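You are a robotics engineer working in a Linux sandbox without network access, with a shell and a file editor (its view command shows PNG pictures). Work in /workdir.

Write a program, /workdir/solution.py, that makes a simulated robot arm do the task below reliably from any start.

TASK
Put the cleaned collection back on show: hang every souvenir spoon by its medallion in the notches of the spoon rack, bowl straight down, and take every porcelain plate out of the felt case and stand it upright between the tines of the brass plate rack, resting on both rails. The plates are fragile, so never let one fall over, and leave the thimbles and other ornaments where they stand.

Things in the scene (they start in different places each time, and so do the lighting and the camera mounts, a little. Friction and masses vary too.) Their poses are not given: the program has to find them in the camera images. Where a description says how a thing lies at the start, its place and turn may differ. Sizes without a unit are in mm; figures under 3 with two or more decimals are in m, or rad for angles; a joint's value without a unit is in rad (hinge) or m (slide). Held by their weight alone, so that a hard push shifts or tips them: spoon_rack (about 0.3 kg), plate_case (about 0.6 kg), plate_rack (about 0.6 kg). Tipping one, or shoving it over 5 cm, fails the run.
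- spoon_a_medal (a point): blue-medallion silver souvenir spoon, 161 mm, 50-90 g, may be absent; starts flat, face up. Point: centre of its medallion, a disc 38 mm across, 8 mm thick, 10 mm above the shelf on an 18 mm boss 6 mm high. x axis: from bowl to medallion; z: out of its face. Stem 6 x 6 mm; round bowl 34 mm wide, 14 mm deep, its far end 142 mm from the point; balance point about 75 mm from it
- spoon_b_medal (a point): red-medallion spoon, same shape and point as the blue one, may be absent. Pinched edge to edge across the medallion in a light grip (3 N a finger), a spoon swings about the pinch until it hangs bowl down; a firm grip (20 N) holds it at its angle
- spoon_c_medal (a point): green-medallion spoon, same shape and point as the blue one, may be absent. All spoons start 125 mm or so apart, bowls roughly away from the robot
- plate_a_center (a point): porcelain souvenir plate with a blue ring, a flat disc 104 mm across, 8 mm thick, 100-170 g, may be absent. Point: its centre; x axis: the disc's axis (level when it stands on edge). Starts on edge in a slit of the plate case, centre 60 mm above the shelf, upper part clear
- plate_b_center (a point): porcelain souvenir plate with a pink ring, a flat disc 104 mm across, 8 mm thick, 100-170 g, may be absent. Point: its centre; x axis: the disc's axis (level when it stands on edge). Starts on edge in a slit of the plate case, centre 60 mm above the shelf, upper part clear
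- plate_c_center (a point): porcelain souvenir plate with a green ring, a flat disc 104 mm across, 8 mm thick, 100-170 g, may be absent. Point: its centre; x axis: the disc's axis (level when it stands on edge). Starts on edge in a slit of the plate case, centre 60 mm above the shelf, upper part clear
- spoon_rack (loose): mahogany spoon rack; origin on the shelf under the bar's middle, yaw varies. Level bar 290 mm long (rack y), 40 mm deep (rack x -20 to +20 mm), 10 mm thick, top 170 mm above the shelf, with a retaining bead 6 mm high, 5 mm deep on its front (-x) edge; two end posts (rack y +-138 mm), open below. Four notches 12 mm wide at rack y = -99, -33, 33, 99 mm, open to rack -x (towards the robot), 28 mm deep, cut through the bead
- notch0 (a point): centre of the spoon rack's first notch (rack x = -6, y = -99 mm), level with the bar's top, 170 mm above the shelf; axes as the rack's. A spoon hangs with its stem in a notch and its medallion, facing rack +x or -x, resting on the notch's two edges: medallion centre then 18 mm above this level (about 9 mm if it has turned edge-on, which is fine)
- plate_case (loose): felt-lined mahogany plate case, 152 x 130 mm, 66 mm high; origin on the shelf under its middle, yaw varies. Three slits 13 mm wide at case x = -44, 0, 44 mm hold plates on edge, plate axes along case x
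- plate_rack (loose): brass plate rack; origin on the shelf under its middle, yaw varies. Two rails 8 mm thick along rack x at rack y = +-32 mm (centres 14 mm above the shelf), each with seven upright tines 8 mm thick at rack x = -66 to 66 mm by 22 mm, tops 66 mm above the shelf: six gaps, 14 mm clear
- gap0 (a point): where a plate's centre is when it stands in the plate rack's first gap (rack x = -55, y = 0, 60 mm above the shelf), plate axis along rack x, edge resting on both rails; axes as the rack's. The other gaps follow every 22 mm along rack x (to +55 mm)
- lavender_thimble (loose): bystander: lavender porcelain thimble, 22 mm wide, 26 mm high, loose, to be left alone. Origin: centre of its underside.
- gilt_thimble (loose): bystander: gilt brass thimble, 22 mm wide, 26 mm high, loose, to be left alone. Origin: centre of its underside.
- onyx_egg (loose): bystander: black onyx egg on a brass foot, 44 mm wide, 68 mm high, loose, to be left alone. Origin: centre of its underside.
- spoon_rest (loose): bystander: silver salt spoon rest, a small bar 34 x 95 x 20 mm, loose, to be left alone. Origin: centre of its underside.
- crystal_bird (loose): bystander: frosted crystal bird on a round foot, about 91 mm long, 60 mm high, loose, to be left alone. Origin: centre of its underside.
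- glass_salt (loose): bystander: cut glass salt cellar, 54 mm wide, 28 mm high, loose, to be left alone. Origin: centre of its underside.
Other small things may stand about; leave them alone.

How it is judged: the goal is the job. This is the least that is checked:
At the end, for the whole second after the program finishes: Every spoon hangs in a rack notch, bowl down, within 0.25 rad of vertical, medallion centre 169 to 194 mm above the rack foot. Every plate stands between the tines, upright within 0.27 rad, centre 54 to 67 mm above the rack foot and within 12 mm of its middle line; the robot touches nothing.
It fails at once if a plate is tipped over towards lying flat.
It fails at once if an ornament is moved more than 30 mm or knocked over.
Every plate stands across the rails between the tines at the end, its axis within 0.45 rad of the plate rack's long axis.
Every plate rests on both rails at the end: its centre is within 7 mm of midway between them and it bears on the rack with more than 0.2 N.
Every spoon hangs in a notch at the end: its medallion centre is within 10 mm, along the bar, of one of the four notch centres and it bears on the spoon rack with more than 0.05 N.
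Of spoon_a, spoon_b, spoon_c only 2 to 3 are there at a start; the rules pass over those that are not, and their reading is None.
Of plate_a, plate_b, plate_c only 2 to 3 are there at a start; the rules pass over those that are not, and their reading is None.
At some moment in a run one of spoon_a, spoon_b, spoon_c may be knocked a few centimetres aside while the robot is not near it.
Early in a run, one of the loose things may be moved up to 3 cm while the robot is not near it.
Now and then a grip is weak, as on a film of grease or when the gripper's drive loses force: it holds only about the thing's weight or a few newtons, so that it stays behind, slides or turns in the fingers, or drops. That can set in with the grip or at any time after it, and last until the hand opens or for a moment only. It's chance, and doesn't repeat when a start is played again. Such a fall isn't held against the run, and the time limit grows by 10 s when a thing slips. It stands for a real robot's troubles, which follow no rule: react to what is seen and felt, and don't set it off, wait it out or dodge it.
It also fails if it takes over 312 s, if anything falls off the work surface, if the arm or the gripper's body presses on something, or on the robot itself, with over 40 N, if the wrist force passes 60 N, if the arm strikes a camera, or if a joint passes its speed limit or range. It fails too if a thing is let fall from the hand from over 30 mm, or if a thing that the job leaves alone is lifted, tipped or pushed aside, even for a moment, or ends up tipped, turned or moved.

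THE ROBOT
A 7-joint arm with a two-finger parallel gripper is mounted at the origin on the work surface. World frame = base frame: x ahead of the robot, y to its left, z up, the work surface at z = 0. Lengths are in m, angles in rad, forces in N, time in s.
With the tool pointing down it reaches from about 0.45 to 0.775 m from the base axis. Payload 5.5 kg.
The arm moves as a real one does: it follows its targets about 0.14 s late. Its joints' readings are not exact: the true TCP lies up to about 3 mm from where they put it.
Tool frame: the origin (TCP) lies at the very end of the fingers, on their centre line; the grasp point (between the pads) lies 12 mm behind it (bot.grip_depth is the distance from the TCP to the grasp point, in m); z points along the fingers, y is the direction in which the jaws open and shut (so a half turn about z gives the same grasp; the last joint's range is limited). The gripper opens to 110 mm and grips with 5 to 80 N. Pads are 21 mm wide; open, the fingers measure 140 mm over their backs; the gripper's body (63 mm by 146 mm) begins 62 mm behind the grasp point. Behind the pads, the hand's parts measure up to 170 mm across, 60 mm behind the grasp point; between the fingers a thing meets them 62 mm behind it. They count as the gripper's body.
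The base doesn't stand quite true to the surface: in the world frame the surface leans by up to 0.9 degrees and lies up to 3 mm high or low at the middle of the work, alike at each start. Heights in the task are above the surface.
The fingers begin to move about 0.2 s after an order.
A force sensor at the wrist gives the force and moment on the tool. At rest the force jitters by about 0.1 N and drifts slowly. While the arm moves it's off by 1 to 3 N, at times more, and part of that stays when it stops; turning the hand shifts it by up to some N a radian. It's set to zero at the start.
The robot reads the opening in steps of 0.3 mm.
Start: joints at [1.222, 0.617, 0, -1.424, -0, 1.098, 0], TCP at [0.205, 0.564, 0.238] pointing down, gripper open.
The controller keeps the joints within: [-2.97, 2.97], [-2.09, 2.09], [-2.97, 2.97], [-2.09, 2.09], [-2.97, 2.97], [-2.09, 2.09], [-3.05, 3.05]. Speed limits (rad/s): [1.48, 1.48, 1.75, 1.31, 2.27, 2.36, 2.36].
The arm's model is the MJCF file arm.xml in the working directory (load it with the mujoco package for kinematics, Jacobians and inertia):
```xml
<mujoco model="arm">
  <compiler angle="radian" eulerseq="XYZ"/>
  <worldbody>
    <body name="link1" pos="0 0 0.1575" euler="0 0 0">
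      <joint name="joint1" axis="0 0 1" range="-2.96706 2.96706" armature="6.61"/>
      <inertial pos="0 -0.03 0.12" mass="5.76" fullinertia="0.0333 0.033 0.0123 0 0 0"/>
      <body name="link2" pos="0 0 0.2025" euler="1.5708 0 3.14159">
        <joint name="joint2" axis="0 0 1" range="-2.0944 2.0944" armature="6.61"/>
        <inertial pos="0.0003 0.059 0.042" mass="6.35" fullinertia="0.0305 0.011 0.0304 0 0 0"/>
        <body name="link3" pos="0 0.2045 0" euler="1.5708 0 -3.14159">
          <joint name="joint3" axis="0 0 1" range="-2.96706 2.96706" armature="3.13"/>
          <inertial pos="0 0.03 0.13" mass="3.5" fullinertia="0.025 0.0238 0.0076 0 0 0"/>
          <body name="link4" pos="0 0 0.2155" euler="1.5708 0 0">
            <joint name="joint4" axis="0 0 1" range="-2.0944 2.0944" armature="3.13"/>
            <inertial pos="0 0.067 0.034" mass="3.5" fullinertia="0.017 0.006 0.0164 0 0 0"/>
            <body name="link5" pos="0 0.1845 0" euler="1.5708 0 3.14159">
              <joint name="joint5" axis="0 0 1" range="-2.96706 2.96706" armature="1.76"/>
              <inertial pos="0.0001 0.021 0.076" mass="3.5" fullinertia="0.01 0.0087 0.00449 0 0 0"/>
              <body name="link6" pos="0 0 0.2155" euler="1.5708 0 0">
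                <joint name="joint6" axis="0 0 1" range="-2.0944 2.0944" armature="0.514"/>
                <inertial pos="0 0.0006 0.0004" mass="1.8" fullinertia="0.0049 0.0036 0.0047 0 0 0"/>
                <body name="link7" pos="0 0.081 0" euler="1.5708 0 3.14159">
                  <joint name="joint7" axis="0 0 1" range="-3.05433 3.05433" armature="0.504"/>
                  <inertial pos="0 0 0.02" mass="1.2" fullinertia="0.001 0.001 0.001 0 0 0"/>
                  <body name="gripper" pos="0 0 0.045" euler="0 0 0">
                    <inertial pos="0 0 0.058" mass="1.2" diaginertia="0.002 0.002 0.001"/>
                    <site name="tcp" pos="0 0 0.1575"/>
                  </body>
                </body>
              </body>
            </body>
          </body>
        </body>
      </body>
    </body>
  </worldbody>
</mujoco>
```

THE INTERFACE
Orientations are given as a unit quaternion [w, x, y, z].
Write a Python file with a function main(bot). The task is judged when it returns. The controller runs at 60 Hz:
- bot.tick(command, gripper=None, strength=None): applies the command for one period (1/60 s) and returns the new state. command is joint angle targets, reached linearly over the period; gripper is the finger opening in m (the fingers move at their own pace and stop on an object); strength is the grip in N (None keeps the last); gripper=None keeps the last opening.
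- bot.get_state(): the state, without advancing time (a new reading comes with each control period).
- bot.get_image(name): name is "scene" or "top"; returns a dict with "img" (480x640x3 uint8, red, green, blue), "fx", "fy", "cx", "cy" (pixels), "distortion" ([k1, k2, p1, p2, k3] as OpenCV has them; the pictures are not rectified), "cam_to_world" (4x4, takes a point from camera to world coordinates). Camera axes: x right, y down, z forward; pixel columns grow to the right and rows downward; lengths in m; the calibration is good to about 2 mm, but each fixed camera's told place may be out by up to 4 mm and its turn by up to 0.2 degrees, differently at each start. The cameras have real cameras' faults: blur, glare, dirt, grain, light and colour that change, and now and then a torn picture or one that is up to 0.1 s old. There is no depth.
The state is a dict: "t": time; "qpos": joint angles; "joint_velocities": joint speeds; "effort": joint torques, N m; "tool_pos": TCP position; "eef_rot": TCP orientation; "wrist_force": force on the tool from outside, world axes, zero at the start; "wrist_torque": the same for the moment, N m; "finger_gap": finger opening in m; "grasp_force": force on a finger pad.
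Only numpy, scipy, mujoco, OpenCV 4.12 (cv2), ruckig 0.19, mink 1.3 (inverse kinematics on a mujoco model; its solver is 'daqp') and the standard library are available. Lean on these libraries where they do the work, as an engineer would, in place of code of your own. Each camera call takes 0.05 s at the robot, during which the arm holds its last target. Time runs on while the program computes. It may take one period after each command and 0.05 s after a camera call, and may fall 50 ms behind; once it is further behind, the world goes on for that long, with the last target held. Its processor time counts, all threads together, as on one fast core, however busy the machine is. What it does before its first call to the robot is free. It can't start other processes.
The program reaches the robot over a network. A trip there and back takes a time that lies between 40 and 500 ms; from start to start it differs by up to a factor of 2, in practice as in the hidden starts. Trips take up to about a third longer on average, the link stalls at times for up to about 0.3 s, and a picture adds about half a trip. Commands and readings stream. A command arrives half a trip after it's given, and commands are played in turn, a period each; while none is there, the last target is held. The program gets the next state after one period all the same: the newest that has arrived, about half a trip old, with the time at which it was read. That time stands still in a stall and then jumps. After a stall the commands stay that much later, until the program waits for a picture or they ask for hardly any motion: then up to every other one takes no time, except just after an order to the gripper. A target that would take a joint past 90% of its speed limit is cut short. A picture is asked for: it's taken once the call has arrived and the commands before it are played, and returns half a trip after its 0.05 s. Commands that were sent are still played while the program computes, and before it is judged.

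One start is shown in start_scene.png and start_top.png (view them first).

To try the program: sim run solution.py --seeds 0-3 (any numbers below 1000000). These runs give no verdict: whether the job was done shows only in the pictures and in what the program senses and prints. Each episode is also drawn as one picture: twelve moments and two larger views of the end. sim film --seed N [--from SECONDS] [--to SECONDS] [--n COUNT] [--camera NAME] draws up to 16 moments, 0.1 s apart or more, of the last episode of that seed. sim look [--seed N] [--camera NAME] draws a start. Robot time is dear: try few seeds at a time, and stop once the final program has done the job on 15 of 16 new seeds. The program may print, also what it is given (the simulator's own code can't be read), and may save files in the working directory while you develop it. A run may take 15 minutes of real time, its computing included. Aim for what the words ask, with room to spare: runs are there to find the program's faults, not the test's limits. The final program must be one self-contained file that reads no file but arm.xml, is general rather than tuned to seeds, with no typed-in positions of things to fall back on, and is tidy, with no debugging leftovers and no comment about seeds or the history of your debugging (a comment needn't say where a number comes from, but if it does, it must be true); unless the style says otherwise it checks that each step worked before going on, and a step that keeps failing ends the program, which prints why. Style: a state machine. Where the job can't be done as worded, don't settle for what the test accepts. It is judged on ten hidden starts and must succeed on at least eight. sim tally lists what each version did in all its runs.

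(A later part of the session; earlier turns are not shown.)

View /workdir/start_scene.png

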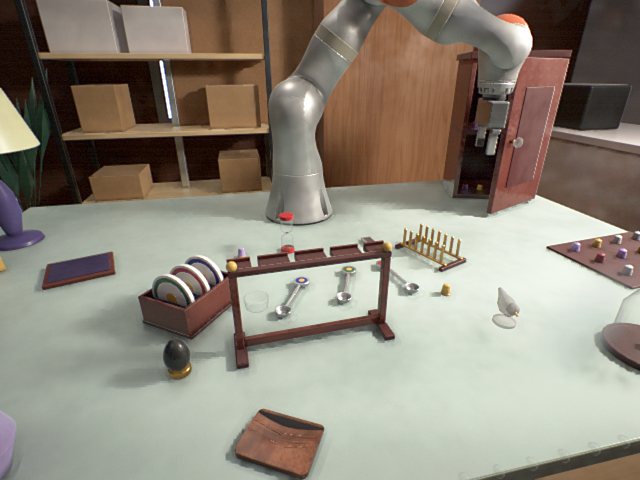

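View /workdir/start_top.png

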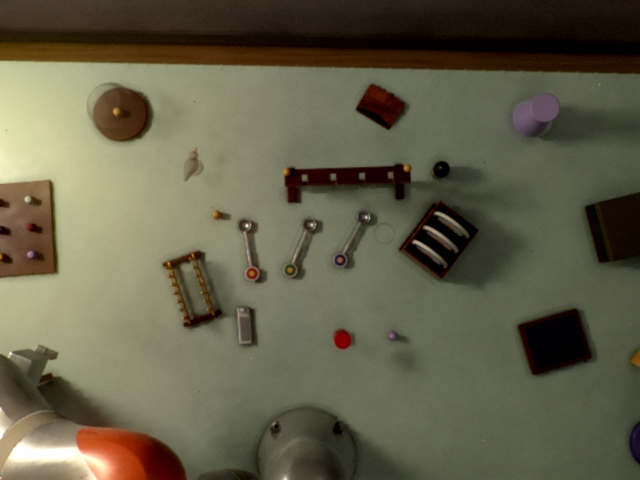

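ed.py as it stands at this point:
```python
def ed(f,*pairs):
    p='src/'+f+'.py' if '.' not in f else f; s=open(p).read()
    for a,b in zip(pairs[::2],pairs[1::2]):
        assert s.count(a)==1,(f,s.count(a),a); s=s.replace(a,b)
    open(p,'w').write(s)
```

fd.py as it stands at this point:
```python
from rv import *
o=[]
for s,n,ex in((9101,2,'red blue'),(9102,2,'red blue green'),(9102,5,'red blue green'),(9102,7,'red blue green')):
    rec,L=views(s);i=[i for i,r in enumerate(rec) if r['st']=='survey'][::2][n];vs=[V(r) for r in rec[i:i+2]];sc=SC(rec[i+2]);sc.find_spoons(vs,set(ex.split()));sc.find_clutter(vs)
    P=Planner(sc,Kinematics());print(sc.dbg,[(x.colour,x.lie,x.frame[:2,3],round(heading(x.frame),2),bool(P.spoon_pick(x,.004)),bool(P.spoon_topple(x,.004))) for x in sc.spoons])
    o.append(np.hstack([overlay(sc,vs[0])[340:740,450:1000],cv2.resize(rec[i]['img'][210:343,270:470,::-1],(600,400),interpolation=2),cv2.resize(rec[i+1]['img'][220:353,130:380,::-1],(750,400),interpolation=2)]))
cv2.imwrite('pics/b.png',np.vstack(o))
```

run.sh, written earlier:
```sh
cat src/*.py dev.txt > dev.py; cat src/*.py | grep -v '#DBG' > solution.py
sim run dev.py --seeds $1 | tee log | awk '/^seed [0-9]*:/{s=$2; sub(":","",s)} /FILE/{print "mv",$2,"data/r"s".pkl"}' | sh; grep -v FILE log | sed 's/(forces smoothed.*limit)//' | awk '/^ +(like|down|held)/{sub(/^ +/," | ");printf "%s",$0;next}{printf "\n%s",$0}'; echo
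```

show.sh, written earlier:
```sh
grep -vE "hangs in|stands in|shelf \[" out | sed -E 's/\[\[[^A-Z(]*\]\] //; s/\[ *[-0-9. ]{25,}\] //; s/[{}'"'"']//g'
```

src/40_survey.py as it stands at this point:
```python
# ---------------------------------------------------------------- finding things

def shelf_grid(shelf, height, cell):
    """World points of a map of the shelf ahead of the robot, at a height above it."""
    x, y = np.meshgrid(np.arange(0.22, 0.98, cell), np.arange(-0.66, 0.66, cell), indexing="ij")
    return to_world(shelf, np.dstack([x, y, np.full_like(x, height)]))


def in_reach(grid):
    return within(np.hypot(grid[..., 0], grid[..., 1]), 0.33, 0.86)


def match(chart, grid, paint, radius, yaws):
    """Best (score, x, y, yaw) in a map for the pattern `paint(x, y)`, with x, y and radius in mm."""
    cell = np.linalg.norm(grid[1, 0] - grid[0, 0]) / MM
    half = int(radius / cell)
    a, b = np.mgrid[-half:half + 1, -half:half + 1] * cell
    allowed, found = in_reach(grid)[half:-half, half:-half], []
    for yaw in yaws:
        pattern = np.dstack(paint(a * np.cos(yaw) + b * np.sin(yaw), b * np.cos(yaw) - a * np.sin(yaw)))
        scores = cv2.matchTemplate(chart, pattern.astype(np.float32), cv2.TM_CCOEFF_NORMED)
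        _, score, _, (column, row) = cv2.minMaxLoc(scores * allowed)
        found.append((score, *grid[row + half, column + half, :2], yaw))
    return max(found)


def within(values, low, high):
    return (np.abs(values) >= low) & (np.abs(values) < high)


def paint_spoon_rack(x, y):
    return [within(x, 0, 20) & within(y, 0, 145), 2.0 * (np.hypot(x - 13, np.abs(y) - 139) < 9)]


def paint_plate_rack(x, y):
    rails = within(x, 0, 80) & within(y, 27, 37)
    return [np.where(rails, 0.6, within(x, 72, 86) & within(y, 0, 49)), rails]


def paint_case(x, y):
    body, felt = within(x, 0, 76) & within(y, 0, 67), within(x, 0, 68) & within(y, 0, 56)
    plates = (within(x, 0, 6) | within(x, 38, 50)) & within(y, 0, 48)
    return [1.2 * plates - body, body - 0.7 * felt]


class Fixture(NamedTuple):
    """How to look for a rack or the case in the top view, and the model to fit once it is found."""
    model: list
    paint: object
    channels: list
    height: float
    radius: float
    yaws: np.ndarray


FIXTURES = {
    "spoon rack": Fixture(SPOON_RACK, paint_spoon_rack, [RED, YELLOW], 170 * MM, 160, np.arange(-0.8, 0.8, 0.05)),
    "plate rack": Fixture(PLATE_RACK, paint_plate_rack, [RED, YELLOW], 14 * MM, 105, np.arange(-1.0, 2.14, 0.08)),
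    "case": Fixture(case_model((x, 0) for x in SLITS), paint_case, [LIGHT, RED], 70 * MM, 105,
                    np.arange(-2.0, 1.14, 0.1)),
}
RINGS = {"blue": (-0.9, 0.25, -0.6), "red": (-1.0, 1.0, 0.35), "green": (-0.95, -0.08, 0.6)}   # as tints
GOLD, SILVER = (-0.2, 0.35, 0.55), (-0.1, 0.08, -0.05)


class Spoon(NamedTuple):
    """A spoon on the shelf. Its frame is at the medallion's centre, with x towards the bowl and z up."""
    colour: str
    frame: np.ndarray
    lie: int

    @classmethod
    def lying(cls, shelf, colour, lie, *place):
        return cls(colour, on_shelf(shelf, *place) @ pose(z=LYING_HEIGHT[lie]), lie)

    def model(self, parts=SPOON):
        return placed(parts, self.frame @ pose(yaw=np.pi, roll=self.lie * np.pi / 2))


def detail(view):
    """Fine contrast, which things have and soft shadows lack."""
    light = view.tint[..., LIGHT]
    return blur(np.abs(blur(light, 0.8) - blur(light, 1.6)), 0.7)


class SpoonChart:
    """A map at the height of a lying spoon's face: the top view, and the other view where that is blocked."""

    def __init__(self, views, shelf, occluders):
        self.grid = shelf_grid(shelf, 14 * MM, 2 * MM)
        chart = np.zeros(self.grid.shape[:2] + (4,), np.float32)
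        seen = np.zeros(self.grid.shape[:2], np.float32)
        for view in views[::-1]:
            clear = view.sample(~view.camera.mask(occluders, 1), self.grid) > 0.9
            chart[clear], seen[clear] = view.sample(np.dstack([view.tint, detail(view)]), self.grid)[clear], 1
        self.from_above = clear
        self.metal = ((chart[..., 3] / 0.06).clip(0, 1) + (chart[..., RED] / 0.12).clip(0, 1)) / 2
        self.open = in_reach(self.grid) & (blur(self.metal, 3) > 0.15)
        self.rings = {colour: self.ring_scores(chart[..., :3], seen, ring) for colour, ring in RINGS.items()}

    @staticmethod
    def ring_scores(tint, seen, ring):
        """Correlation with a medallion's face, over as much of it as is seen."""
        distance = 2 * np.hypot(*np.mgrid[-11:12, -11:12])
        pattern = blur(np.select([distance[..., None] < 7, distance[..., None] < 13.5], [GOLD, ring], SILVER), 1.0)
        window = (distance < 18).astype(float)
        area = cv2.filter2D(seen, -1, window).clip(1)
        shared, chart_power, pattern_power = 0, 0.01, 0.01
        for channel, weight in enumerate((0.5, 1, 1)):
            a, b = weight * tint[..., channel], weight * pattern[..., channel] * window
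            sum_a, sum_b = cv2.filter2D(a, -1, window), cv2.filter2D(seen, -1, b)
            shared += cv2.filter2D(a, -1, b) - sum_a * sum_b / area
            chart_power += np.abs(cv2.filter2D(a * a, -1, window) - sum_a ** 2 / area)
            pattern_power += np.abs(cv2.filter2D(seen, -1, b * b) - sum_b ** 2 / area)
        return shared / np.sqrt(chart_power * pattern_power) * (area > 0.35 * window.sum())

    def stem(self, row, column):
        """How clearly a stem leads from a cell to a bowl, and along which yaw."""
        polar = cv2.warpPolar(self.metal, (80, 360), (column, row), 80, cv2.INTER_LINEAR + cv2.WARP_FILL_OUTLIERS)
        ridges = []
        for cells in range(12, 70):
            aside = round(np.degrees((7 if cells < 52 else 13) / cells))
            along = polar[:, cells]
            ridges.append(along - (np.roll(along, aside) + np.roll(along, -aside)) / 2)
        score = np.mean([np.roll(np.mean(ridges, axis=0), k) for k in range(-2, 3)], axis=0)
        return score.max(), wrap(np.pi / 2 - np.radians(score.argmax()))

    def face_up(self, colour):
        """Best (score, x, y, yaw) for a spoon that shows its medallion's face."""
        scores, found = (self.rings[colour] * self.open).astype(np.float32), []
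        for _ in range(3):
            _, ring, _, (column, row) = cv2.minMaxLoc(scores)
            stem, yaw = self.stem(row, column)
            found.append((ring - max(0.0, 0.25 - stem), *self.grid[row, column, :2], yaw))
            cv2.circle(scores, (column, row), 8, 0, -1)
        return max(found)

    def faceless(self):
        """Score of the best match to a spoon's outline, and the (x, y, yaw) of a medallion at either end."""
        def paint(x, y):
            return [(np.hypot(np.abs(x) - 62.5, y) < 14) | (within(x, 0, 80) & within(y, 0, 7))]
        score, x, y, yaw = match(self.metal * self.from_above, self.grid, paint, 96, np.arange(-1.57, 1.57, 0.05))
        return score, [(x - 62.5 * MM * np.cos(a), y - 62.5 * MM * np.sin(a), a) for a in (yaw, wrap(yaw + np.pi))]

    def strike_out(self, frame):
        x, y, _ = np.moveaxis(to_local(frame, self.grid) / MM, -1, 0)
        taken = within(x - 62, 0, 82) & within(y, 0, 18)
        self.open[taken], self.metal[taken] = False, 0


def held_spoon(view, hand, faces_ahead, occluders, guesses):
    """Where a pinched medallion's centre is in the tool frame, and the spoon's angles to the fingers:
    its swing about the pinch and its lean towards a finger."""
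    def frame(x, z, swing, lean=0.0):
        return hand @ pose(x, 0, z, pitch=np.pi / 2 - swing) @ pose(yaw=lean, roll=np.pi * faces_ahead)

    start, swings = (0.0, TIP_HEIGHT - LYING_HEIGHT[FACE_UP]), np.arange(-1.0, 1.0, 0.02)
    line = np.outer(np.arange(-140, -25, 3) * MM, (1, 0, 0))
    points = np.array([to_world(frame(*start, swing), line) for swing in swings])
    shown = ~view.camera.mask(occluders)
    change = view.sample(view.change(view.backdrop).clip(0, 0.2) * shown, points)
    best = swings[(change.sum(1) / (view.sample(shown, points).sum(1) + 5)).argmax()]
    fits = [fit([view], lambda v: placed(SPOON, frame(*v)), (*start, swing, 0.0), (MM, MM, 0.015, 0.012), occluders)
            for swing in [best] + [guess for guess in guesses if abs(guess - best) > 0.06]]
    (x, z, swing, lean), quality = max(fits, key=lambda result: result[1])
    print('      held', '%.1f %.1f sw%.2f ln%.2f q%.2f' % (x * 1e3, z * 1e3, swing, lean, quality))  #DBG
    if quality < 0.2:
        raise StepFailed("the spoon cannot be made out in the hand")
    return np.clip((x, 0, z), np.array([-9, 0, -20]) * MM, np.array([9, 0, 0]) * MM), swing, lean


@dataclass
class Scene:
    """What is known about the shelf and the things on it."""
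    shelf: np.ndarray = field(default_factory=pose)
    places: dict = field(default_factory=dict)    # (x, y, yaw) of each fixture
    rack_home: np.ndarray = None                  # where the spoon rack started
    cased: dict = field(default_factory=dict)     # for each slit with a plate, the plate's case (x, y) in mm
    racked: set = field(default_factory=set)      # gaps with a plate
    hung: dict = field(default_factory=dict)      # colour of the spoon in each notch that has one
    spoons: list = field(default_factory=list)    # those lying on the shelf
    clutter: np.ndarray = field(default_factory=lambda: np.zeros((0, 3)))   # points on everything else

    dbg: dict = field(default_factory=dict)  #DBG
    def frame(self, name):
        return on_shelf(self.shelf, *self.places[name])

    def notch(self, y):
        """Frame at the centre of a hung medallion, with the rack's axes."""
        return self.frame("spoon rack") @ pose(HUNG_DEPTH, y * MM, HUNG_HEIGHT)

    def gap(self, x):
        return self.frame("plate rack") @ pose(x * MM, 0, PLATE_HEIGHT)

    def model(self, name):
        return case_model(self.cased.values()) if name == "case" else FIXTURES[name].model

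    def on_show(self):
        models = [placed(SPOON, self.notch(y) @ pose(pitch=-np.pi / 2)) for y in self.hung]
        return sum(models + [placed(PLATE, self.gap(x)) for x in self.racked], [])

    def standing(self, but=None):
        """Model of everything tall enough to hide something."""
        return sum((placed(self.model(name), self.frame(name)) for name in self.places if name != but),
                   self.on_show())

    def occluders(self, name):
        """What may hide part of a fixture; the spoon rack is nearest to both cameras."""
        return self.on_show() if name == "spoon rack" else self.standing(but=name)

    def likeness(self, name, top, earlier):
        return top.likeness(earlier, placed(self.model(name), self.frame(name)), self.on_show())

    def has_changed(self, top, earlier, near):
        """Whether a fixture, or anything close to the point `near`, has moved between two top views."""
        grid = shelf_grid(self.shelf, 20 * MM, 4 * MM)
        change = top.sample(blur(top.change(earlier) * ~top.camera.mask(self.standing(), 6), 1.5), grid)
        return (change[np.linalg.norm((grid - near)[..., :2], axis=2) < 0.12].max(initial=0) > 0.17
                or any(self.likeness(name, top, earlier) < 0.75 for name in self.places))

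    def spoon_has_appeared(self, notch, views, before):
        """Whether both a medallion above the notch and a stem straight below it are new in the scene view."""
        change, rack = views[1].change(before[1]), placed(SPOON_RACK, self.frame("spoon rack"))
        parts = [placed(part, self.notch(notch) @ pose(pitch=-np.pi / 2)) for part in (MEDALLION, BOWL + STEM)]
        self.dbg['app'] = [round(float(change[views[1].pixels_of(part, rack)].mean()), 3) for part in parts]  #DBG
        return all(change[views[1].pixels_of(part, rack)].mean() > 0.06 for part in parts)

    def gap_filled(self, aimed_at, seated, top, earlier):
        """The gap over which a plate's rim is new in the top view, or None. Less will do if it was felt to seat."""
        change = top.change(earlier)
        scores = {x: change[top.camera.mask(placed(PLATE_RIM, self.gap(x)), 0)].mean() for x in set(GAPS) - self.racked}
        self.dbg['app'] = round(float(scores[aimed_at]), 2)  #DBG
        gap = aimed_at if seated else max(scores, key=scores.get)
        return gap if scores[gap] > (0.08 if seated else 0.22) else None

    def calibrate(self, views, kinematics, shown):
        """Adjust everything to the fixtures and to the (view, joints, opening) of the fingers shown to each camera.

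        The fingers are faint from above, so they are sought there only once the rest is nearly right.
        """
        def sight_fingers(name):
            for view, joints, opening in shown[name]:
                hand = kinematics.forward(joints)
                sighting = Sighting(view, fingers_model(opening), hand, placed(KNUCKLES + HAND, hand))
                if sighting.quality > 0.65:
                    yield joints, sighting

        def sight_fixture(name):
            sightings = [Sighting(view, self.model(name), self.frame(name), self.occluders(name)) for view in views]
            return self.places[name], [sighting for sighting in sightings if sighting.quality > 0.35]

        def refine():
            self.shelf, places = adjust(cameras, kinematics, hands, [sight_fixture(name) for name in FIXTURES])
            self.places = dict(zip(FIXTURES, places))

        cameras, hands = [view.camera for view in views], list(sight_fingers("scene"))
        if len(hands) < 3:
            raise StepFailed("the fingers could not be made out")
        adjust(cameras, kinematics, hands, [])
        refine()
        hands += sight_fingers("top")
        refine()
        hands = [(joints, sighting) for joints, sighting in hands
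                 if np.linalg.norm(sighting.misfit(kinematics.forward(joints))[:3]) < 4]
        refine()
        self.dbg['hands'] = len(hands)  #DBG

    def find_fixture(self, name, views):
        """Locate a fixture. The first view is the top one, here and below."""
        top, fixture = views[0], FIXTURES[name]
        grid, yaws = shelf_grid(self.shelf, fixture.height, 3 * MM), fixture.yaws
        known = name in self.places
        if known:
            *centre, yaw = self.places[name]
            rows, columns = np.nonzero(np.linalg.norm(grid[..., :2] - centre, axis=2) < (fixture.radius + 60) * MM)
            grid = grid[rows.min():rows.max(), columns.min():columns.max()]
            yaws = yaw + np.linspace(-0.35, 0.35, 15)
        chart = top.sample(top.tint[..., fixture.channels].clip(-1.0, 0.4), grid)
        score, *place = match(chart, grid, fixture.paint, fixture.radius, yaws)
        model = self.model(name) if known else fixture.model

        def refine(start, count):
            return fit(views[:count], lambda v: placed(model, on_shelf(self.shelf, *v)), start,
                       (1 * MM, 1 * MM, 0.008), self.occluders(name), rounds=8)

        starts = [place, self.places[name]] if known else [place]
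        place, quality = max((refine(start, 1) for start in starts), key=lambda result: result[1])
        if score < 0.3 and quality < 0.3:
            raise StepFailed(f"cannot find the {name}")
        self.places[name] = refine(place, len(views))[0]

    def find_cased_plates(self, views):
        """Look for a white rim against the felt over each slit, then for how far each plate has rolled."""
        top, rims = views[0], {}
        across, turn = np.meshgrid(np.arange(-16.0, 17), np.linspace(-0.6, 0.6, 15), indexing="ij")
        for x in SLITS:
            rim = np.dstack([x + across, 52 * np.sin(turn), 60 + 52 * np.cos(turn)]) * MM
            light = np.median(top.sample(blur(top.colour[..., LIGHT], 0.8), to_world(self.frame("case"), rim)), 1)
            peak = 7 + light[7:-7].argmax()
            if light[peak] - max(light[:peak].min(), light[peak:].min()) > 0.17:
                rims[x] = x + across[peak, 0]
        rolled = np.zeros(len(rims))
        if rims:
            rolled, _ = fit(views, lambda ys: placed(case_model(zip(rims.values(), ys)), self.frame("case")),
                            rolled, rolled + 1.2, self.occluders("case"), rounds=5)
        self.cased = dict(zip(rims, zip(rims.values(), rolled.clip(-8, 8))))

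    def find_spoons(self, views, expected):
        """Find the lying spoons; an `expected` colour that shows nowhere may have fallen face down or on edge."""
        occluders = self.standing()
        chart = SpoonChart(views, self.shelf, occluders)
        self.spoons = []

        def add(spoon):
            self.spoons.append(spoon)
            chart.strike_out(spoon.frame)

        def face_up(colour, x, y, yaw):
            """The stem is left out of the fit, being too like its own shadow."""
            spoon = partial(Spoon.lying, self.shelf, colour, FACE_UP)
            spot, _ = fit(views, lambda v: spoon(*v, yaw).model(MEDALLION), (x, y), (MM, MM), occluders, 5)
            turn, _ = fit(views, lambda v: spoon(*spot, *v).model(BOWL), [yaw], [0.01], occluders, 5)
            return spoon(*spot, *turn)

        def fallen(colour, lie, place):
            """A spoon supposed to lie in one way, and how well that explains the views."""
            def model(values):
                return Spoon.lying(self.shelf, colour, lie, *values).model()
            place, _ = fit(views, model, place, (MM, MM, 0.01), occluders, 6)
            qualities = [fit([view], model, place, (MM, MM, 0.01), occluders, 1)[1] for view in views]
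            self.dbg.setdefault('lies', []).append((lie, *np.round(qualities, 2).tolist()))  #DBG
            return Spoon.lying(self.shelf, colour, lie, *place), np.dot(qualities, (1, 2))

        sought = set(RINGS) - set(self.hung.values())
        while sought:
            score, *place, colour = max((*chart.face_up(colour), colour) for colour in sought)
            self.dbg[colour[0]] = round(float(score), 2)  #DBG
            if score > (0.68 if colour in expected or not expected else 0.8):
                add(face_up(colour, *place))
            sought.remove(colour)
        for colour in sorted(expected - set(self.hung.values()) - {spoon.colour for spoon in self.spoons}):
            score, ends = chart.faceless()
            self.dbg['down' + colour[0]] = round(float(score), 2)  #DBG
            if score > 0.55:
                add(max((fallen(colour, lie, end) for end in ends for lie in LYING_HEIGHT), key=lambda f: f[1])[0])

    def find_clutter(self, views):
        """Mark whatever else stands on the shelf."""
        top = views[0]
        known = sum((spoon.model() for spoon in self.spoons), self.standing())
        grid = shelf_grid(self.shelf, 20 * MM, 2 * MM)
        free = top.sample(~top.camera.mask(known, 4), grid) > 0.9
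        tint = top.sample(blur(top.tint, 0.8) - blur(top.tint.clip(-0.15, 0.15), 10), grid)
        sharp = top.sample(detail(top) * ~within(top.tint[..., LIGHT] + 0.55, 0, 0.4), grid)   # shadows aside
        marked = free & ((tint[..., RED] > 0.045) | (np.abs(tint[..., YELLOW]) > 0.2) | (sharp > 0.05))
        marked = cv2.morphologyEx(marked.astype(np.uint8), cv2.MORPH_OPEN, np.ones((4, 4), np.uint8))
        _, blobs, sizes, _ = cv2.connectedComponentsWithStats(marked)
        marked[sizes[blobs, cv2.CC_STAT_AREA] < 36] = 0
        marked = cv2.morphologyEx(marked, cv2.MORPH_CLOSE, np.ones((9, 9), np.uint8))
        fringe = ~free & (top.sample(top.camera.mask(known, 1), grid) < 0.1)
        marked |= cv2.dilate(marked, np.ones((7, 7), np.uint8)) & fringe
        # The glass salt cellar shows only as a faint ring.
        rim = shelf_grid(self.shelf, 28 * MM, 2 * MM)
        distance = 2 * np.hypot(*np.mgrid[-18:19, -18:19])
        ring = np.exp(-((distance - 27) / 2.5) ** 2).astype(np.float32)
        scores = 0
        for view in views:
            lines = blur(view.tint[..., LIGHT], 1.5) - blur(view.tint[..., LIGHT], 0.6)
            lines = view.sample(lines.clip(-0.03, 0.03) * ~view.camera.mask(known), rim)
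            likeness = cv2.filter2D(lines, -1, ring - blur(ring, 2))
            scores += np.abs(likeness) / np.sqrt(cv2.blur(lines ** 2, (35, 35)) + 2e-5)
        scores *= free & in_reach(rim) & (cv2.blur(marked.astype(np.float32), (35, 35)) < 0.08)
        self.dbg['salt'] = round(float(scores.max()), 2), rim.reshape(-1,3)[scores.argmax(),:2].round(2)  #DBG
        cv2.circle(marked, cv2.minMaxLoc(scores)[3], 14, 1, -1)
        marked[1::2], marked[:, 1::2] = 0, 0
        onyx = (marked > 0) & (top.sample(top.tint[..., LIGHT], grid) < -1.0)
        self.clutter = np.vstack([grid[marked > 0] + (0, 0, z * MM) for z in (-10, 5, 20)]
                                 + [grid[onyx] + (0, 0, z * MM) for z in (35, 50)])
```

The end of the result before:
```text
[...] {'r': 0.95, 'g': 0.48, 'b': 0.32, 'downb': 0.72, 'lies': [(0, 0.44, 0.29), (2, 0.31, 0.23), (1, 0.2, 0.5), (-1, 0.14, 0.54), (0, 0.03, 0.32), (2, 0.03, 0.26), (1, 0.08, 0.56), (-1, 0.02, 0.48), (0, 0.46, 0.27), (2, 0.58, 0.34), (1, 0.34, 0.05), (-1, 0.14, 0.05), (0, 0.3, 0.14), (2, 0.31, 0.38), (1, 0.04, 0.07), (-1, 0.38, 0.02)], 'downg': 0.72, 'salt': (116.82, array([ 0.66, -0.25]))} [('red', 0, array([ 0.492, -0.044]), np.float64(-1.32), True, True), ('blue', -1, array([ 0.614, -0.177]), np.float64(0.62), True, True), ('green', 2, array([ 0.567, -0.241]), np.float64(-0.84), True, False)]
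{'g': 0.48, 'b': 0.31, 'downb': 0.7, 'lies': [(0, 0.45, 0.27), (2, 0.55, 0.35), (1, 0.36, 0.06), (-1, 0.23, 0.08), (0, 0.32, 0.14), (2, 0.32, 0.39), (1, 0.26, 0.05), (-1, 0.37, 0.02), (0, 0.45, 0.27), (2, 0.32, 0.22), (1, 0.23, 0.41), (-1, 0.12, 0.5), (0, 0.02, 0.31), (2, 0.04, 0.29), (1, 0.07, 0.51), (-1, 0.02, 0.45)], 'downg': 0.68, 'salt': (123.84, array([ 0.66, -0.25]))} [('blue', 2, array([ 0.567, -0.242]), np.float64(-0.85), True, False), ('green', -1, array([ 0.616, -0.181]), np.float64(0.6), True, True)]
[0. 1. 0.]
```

```bash
cd /workdir; export OMP_NUM_THREADS=1 OPENBLAS_NUM_THREADS=1; python - <<'E'
from ed import ed
ed('40_survey','''            qualities = [fit([view], model, place, (MM, MM, 0.01), occluders, 1)[1] for view in views]
            self.dbg.setdefault('lies', []).append((lie, *np.round(qualities, 2).tolist()))  #DBG
            return Spoon.lying(self.shelf, colour, lie, *place), np.dot(qualities, (1, 2))
''','''            _, quality = fit(views[1:], model, place, (MM, MM, 0.01), occluders, 1)
            spoon, top = Spoon.lying(self.shelf, colour, lie, *place), views[0]
            bowl, medallion = (top.tint[top.camera.mask(spoon.model(disc((x, 0, 0), 11, 2)), 0), LIGHT].std()
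                               for x in (-125, 0))
            self.dbg.setdefault('lies', []).append((lie, *np.round([quality, bowl - medallion], 2).tolist()))  #DBG
            return spoon, quality + 0.5 * (bowl - medallion)
''','and how well that explains the views.','and how well it fits; from above, the bowl has the highlight.','score > 0.55','score > 0.5')
E
python fd.py | cut -c1-900; sed 's/if s.errand.thing not in DROPPED:/if s.errand.thing=="blue" and not DROPPED:/' dev1.txt > dev.txt; sh run.sh 101,102,103 > out; cp dev0.txt dev.txt; sh show.sh
```

```text
{'r': 0.94, 'g': 0.49, 'b': 0.35, 'downb': 0.54, 'lies': [(0, 0.33, 0.17), (2, 0.34, 0.17), (1, 0.23, 0.29), (-1, 0.32, 0.33), (0, 0.32, -0.2), (2, 0.39, -0.18), (1, 0.22, -0.21), (-1, 0.24, -0.28)], 'salt': (115.0, array([ 0.59, -0.18]))} [('red', 0, array([0.546, 0.208]), np.float64(0.18), False, True), ('blue', -1, array([0.569, 0.157]), np.float64(0.34), False, True)]
{'g': 0.94, 'r': 0.93, 'b': 0.37, 'downb': 0.74, 'lies': [(0, 0.28, -0.25), (2, 0.36, -0.24), (1, 0.05, -0.22), (-1, 0.04, -0.23), (0, 0.15, 0.25), (2, 0.4, 0.25), (1, 0.05, 0.3), (-1, 0.02, 0.11)], 'salt': (126.88, array([ 0.66, -0.25]))} [('green', 0, array([0.446, 0.02 ]), np.float64(-0.3), False, True), ('red', 0, array([ 0.541, -0.044]), np.float64(-1.33), False, True), ('blue', 2, array([ 0.651, -0.333]), np.float64(2.31), False, False)]
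{'r': 0.95, 'g': 0.48, 'b': 0.32, 'downb': 0.72, 'lies': [(0, 0.29, -0.21), (2, 0.23, -0.26), (1, 0.5, -0.45), (-1, 0.54, -0.46), (0, 0.32, 0.25), (2, 0.26, 0.22), (1, 0.56, 0.39), (-1, 0.48, 0.39), (0, 0.27, -0.27), (2, 0.34, -0.25), (1, 0.05, -0.19), (-1, 0.05, -0.28), (0, 0.14, 0.26), (2, 0.38, 0.24), (1, 0.07, 0.29), (-1, 0.02, 0.03)], 'downg': 0.72, 'salt': (118.2, array([ 0.66, -0.25]))} [('red', 0, array([ 0.492, -0.044]), np.float64(-1.32), True, True), ('blue', 1, array([ 0.711, -0.103]), np.float64(-2.5), False, True), ('green', 2, array([ 0.651, -0.333]), np.float64(2.31), False, False)]
{'g': 0.48, 'b': 0.31, 'downb': 0.7, 'lies': [(0, 0.27, -0.27), (2, 0.35, -0.25), (1, 0.06, -0.14), (-1, 0.08, -0.09), (0, 0.14, 0.25), (2, 0.39, 0.25), (1, 0.05, 0.04), (-1, 0.02, 0.06), (0, 0.27, -0.29), (2, 0.22, -0.29), (1, 0.41, -0.37), (-1, 0.5, -0.37), (0, 0.31, 0.3), (2, 0.29, 0.29), (1, 0.51, 0.33), (-1, 0.45, 0.39)], 'downg': 0.68, 'salt': (123.44, array([ 0.66, -0.25]))} [('blue', 2, array([ 0.651, -0.333]), np.float64(2.31), False, False), ('green', 1, array([ 0.714, -0.109]), np.float64(-2.51), False, True)]
undefined set() unused _, main, __init__ long []

seed 101: ran (145.01 s, 9.83 s of it while the program computed)
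  peaks : wrist_N: 10.39, joint_speed: 0.78
       38 hands: 9, r: 0.95, b: 0.92, g: 0.42 (red, RAISE_SPOON) | held 2.0 -6.4 sw0.17 ln-0.01 q0.81 | held 2.2 -6.2 sw0.06 ln-0.01 q0.84 | held 2.7 -5.8 sw0.07 ln-0.01 q0.91 | down at 4.8 peak 8.7
       71 app: [0.291, 0.19], b: 0.92, g: 0.42 (blue, RAISE_SPOON) | held 2.1 -6.4 sw0.25 ln-0.01 q0.80 | held 2.3 -6.3 sw0.11 ln-0.02 q0.82
     91.4 s  TEST DROP
     97.7 s  ENTER_NOTCH failed: the thing is not in the hand (opening 0.6 mm)
       101 app: [0.002, 0.007], b: 0.91, g: 0.43 (blue, RAISE_SPOON) | held 2.9 -3.8 sw0.19 ln-0.01 q0.82 | held 3.0 -3.8 sw0.19 ln-0.01 q0.83 | held 3.1 -3.8 sw-0.17 ln-0.01 q0.78 | held 4.3 -3.1 sw-0.17 ln-0.01 q0.89 | down at 7.2 peak 6.4
       135 app: [0.378, 0.19], g: 0.43 (-44, DRAW_PLATE)
    143.6 s  done: 2 spoons hang and 0 plates stand
seed 102: ran (201.74 s, 13.45 s of it while the program computed)
  peaks : wrist_N: 10.2, joint_speed: 0.78
       39 hands: 9, r: 0.95, g: 0.93, b: 0.9 (red, RAISE_SPOON) | held 1.0 -6.9 sw0.23 ln0.00 q0.80 | held 1.5 -6.6 sw0.10 ln0.01 q0.85 | held 2.6 -6.1 sw0.10 ln0.00 q0.84 | down at 4.7 peak 8.9
       69 app: [0.303, 0.208], g: 0.93, b: 0.89 (blue, RAISE_SPOON) | held 2.0 -5.2 sw0.25 ln-0.01 q0.84 | held 2.3 -5.0 sw0.22 ln-0.01 q0.84 | held 2.7 -5.2 sw-0.16 ln-0.01 q0.72
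     92.1 s  TEST DROP
     98.4 s  ENTER_NOTCH failed: the thing is not in the hand (opening 0.6 mm)
       102 app: [0.002, 0.057], g: 0.93, b: 0.35, downb: 0.73, lies: [(0, 0.15, -0.24), (2, 0.23, -0.23), (1, 0.0, -0.15), (-1, 0.05, -0.2), (0, 0.05, 0.28), (2, 0.17, 0.28), (1, 0.06, 0.27), (-1, 0.06, 0.27)] (green, RAISE_SPOON) | held 2.1 -6.5 sw0.42 ln-0.01 q0.67 | held 2.6 -6.7 sw0.01 ln-0.00 q0.78 | held 2.8 -6.4 sw0.02 ln0.00 q0.85 | down at 4.2 peak 9.7
       136 app: [0.256, 0.204], b: 0.33, downb: 0.72, lies: [(0, 0.15, -0.24), (2, 0.23, -0.22), (1, 0.0, -0.15), (-1, 0.04, -0.24), (0, 0.05, 0.28), (2, 0.17, 0.27), (1, 0.06, 0.29), (-1, 0.08, 0.29)] (blue, SLIDE_SPOON)
    154.5 s  moved the blue spoon to where it has more room
       157 b: 0.32, downb: 0.7, lies: [(0, 0.16, -0.19), (2, 0.17, -0.18), (1, 0.06, -0.13), (-1, 0.06, -0.08), (0, 0.05, 0.24), (2, 0.23, 0.2), (1, 0.08, 0.29), (-1, 0.1, 0.25)] (blue, RAISE_SPOON) | held 1.2 -2.2 sw-0.23 ln-0.02 q0.73 | held 1.1 -2.3 sw-0.10 ln-0.02 q0.70 | held 0.3 -2.5 sw-0.09 ln-0.01 q0.92 | down at 9.3 peak 8.8
       191 app: [0.396, 0.197] (-44, DRAW_PLATE)
    200.3 s  done: 3 spoons hang and 0 plates stand
seed 103: ran (201.62 s, 15.9 s of it while the program computed)
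  peaks : wrist_N: 10.17, joint_speed: 0.78
       35 hands: 9, r: 0.91, g: 0.9, b: 0.88 (blue, RAISE_SPOON) | held 2.7 -6.3 sw0.21 ln0.01 q0.79 | held 2.5 -6.5 sw0.09 ln0.01 q0.79
     51.5 s  TEST DROP
     55.2 s  ENTER_NOTCH failed: the thing is not in the hand (opening 0.6 mm)
       58 app: [0.001, 0.001], r: 0.92, g: 0.9, b: 0.41, downb: 0.68, lies: [(0, 0.0, -0.26), (2, 0.0, -0.27), (1, 0.0, -0.32), (-1, 0.12, -0.21), (0, 0.0, 0.25), (2, 0.0, 0.25), (1, 0.0, 0.16), (-1, 0.0, 0.22)] (green, SLIDE_SPOON)
     73.3 s  moved the green spoon to where it has more room
       76 r: 0.92, g: 0.92, b: 0.4, downb: 0.68, lies: [(0, 0.0, -0.25), (2, 0.0, -0.25), (1, 0.0, -0.34), (-1, 0.15, -0.2), (0, 0.0, 0.26), (2, 0.0, 0.24), (1, 0.0, 0.15), (-1, 0.0, 0.25)] (red, SLIDE_SPOON)
     89.6 s  moved the red spoon to where it has more room
       91 r: 0.94, g: 0.92, b: 0.39, downb: 0.68, lies: [(0, 0.0, -0.26), (2, 0.0, -0.28), (1, 0.0, -0.3), (-1, 0.0, -0.23), (0, 0.0, 0.26), (2, 0.0, 0.25), (1, 0.0, 0.17), (-1, 0.0, 0.26)] (green, RAISE_SPOON) | held 2.5 -6.1 sw0.45 ln0.02 q0.78 | held 2.9 -6.1 sw0.03 ln0.01 q0.82 | held 3.4 -5.6 sw0.02 ln0.01 q0.88 | down at 5.0 peak 7.0
       122 app: [0.238, 0.148], r: 0.94, b: 0.39, downb: 0.75, lies: [(0, 0.0, 0.22), (2, 0.0, 0.22), (1, 0.0, 0.22), (-1, 0.0, 0.23), (0, 0.0, -0.25), (2, 0.0, -0.26), (1, 0.0, -0.36), (-1, 0.0, -0.27)] (red, RAISE_SPOON) | held 2.4 -5.8 sw0.47 ln-0.02 q0.75 | held 2.5 -5.9 sw0.09 ln0.00 q0.81 | held 2.9 -5.6 sw0.10 ln0.01 q0.89 | down at 4.7 peak 7.3
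       155 app: [0.268, 0.167], b: 0.4, downb: 0.75, lies: [(0, 0.0, 0.22), (2, 0.0, 0.22), (1, 0.0, 0.19), (-1, 0.0, 0.3), (0, 0.0, -0.25), (2, 0.0, -0.26), (1, 0.0, -0.36), (-1, 0.0, -0.28)] (blue, TOPPLE_SPOON)
    163.7 s  tipped the blue spoon off its edge
       166 b: 0.4, downb: 0.75, lies: [(0, 0.0, 0.22), (2, 0.0, 0.22), (1, 0.0, 0.15), (-1, 0.0, 0.2), (0, 0.0, -0.26), (2, 0.0, -0.26), (1, 0.0, -0.2), (-1, 0.0, -0.26)] (blue, RAISE_SPOON) | held 7.3 -1.8 sw0.10 ln0.01 q0.74 | held 7.4 0.6 sw0.08 ln-0.02 q0.75 | down at 10.3 peak 5.7
       192 app: [0.158, 0.142] (-44, DRAW_PLATE)
    200.2 s  done: 3 spoons hang and 0 plates stand
3 run
```

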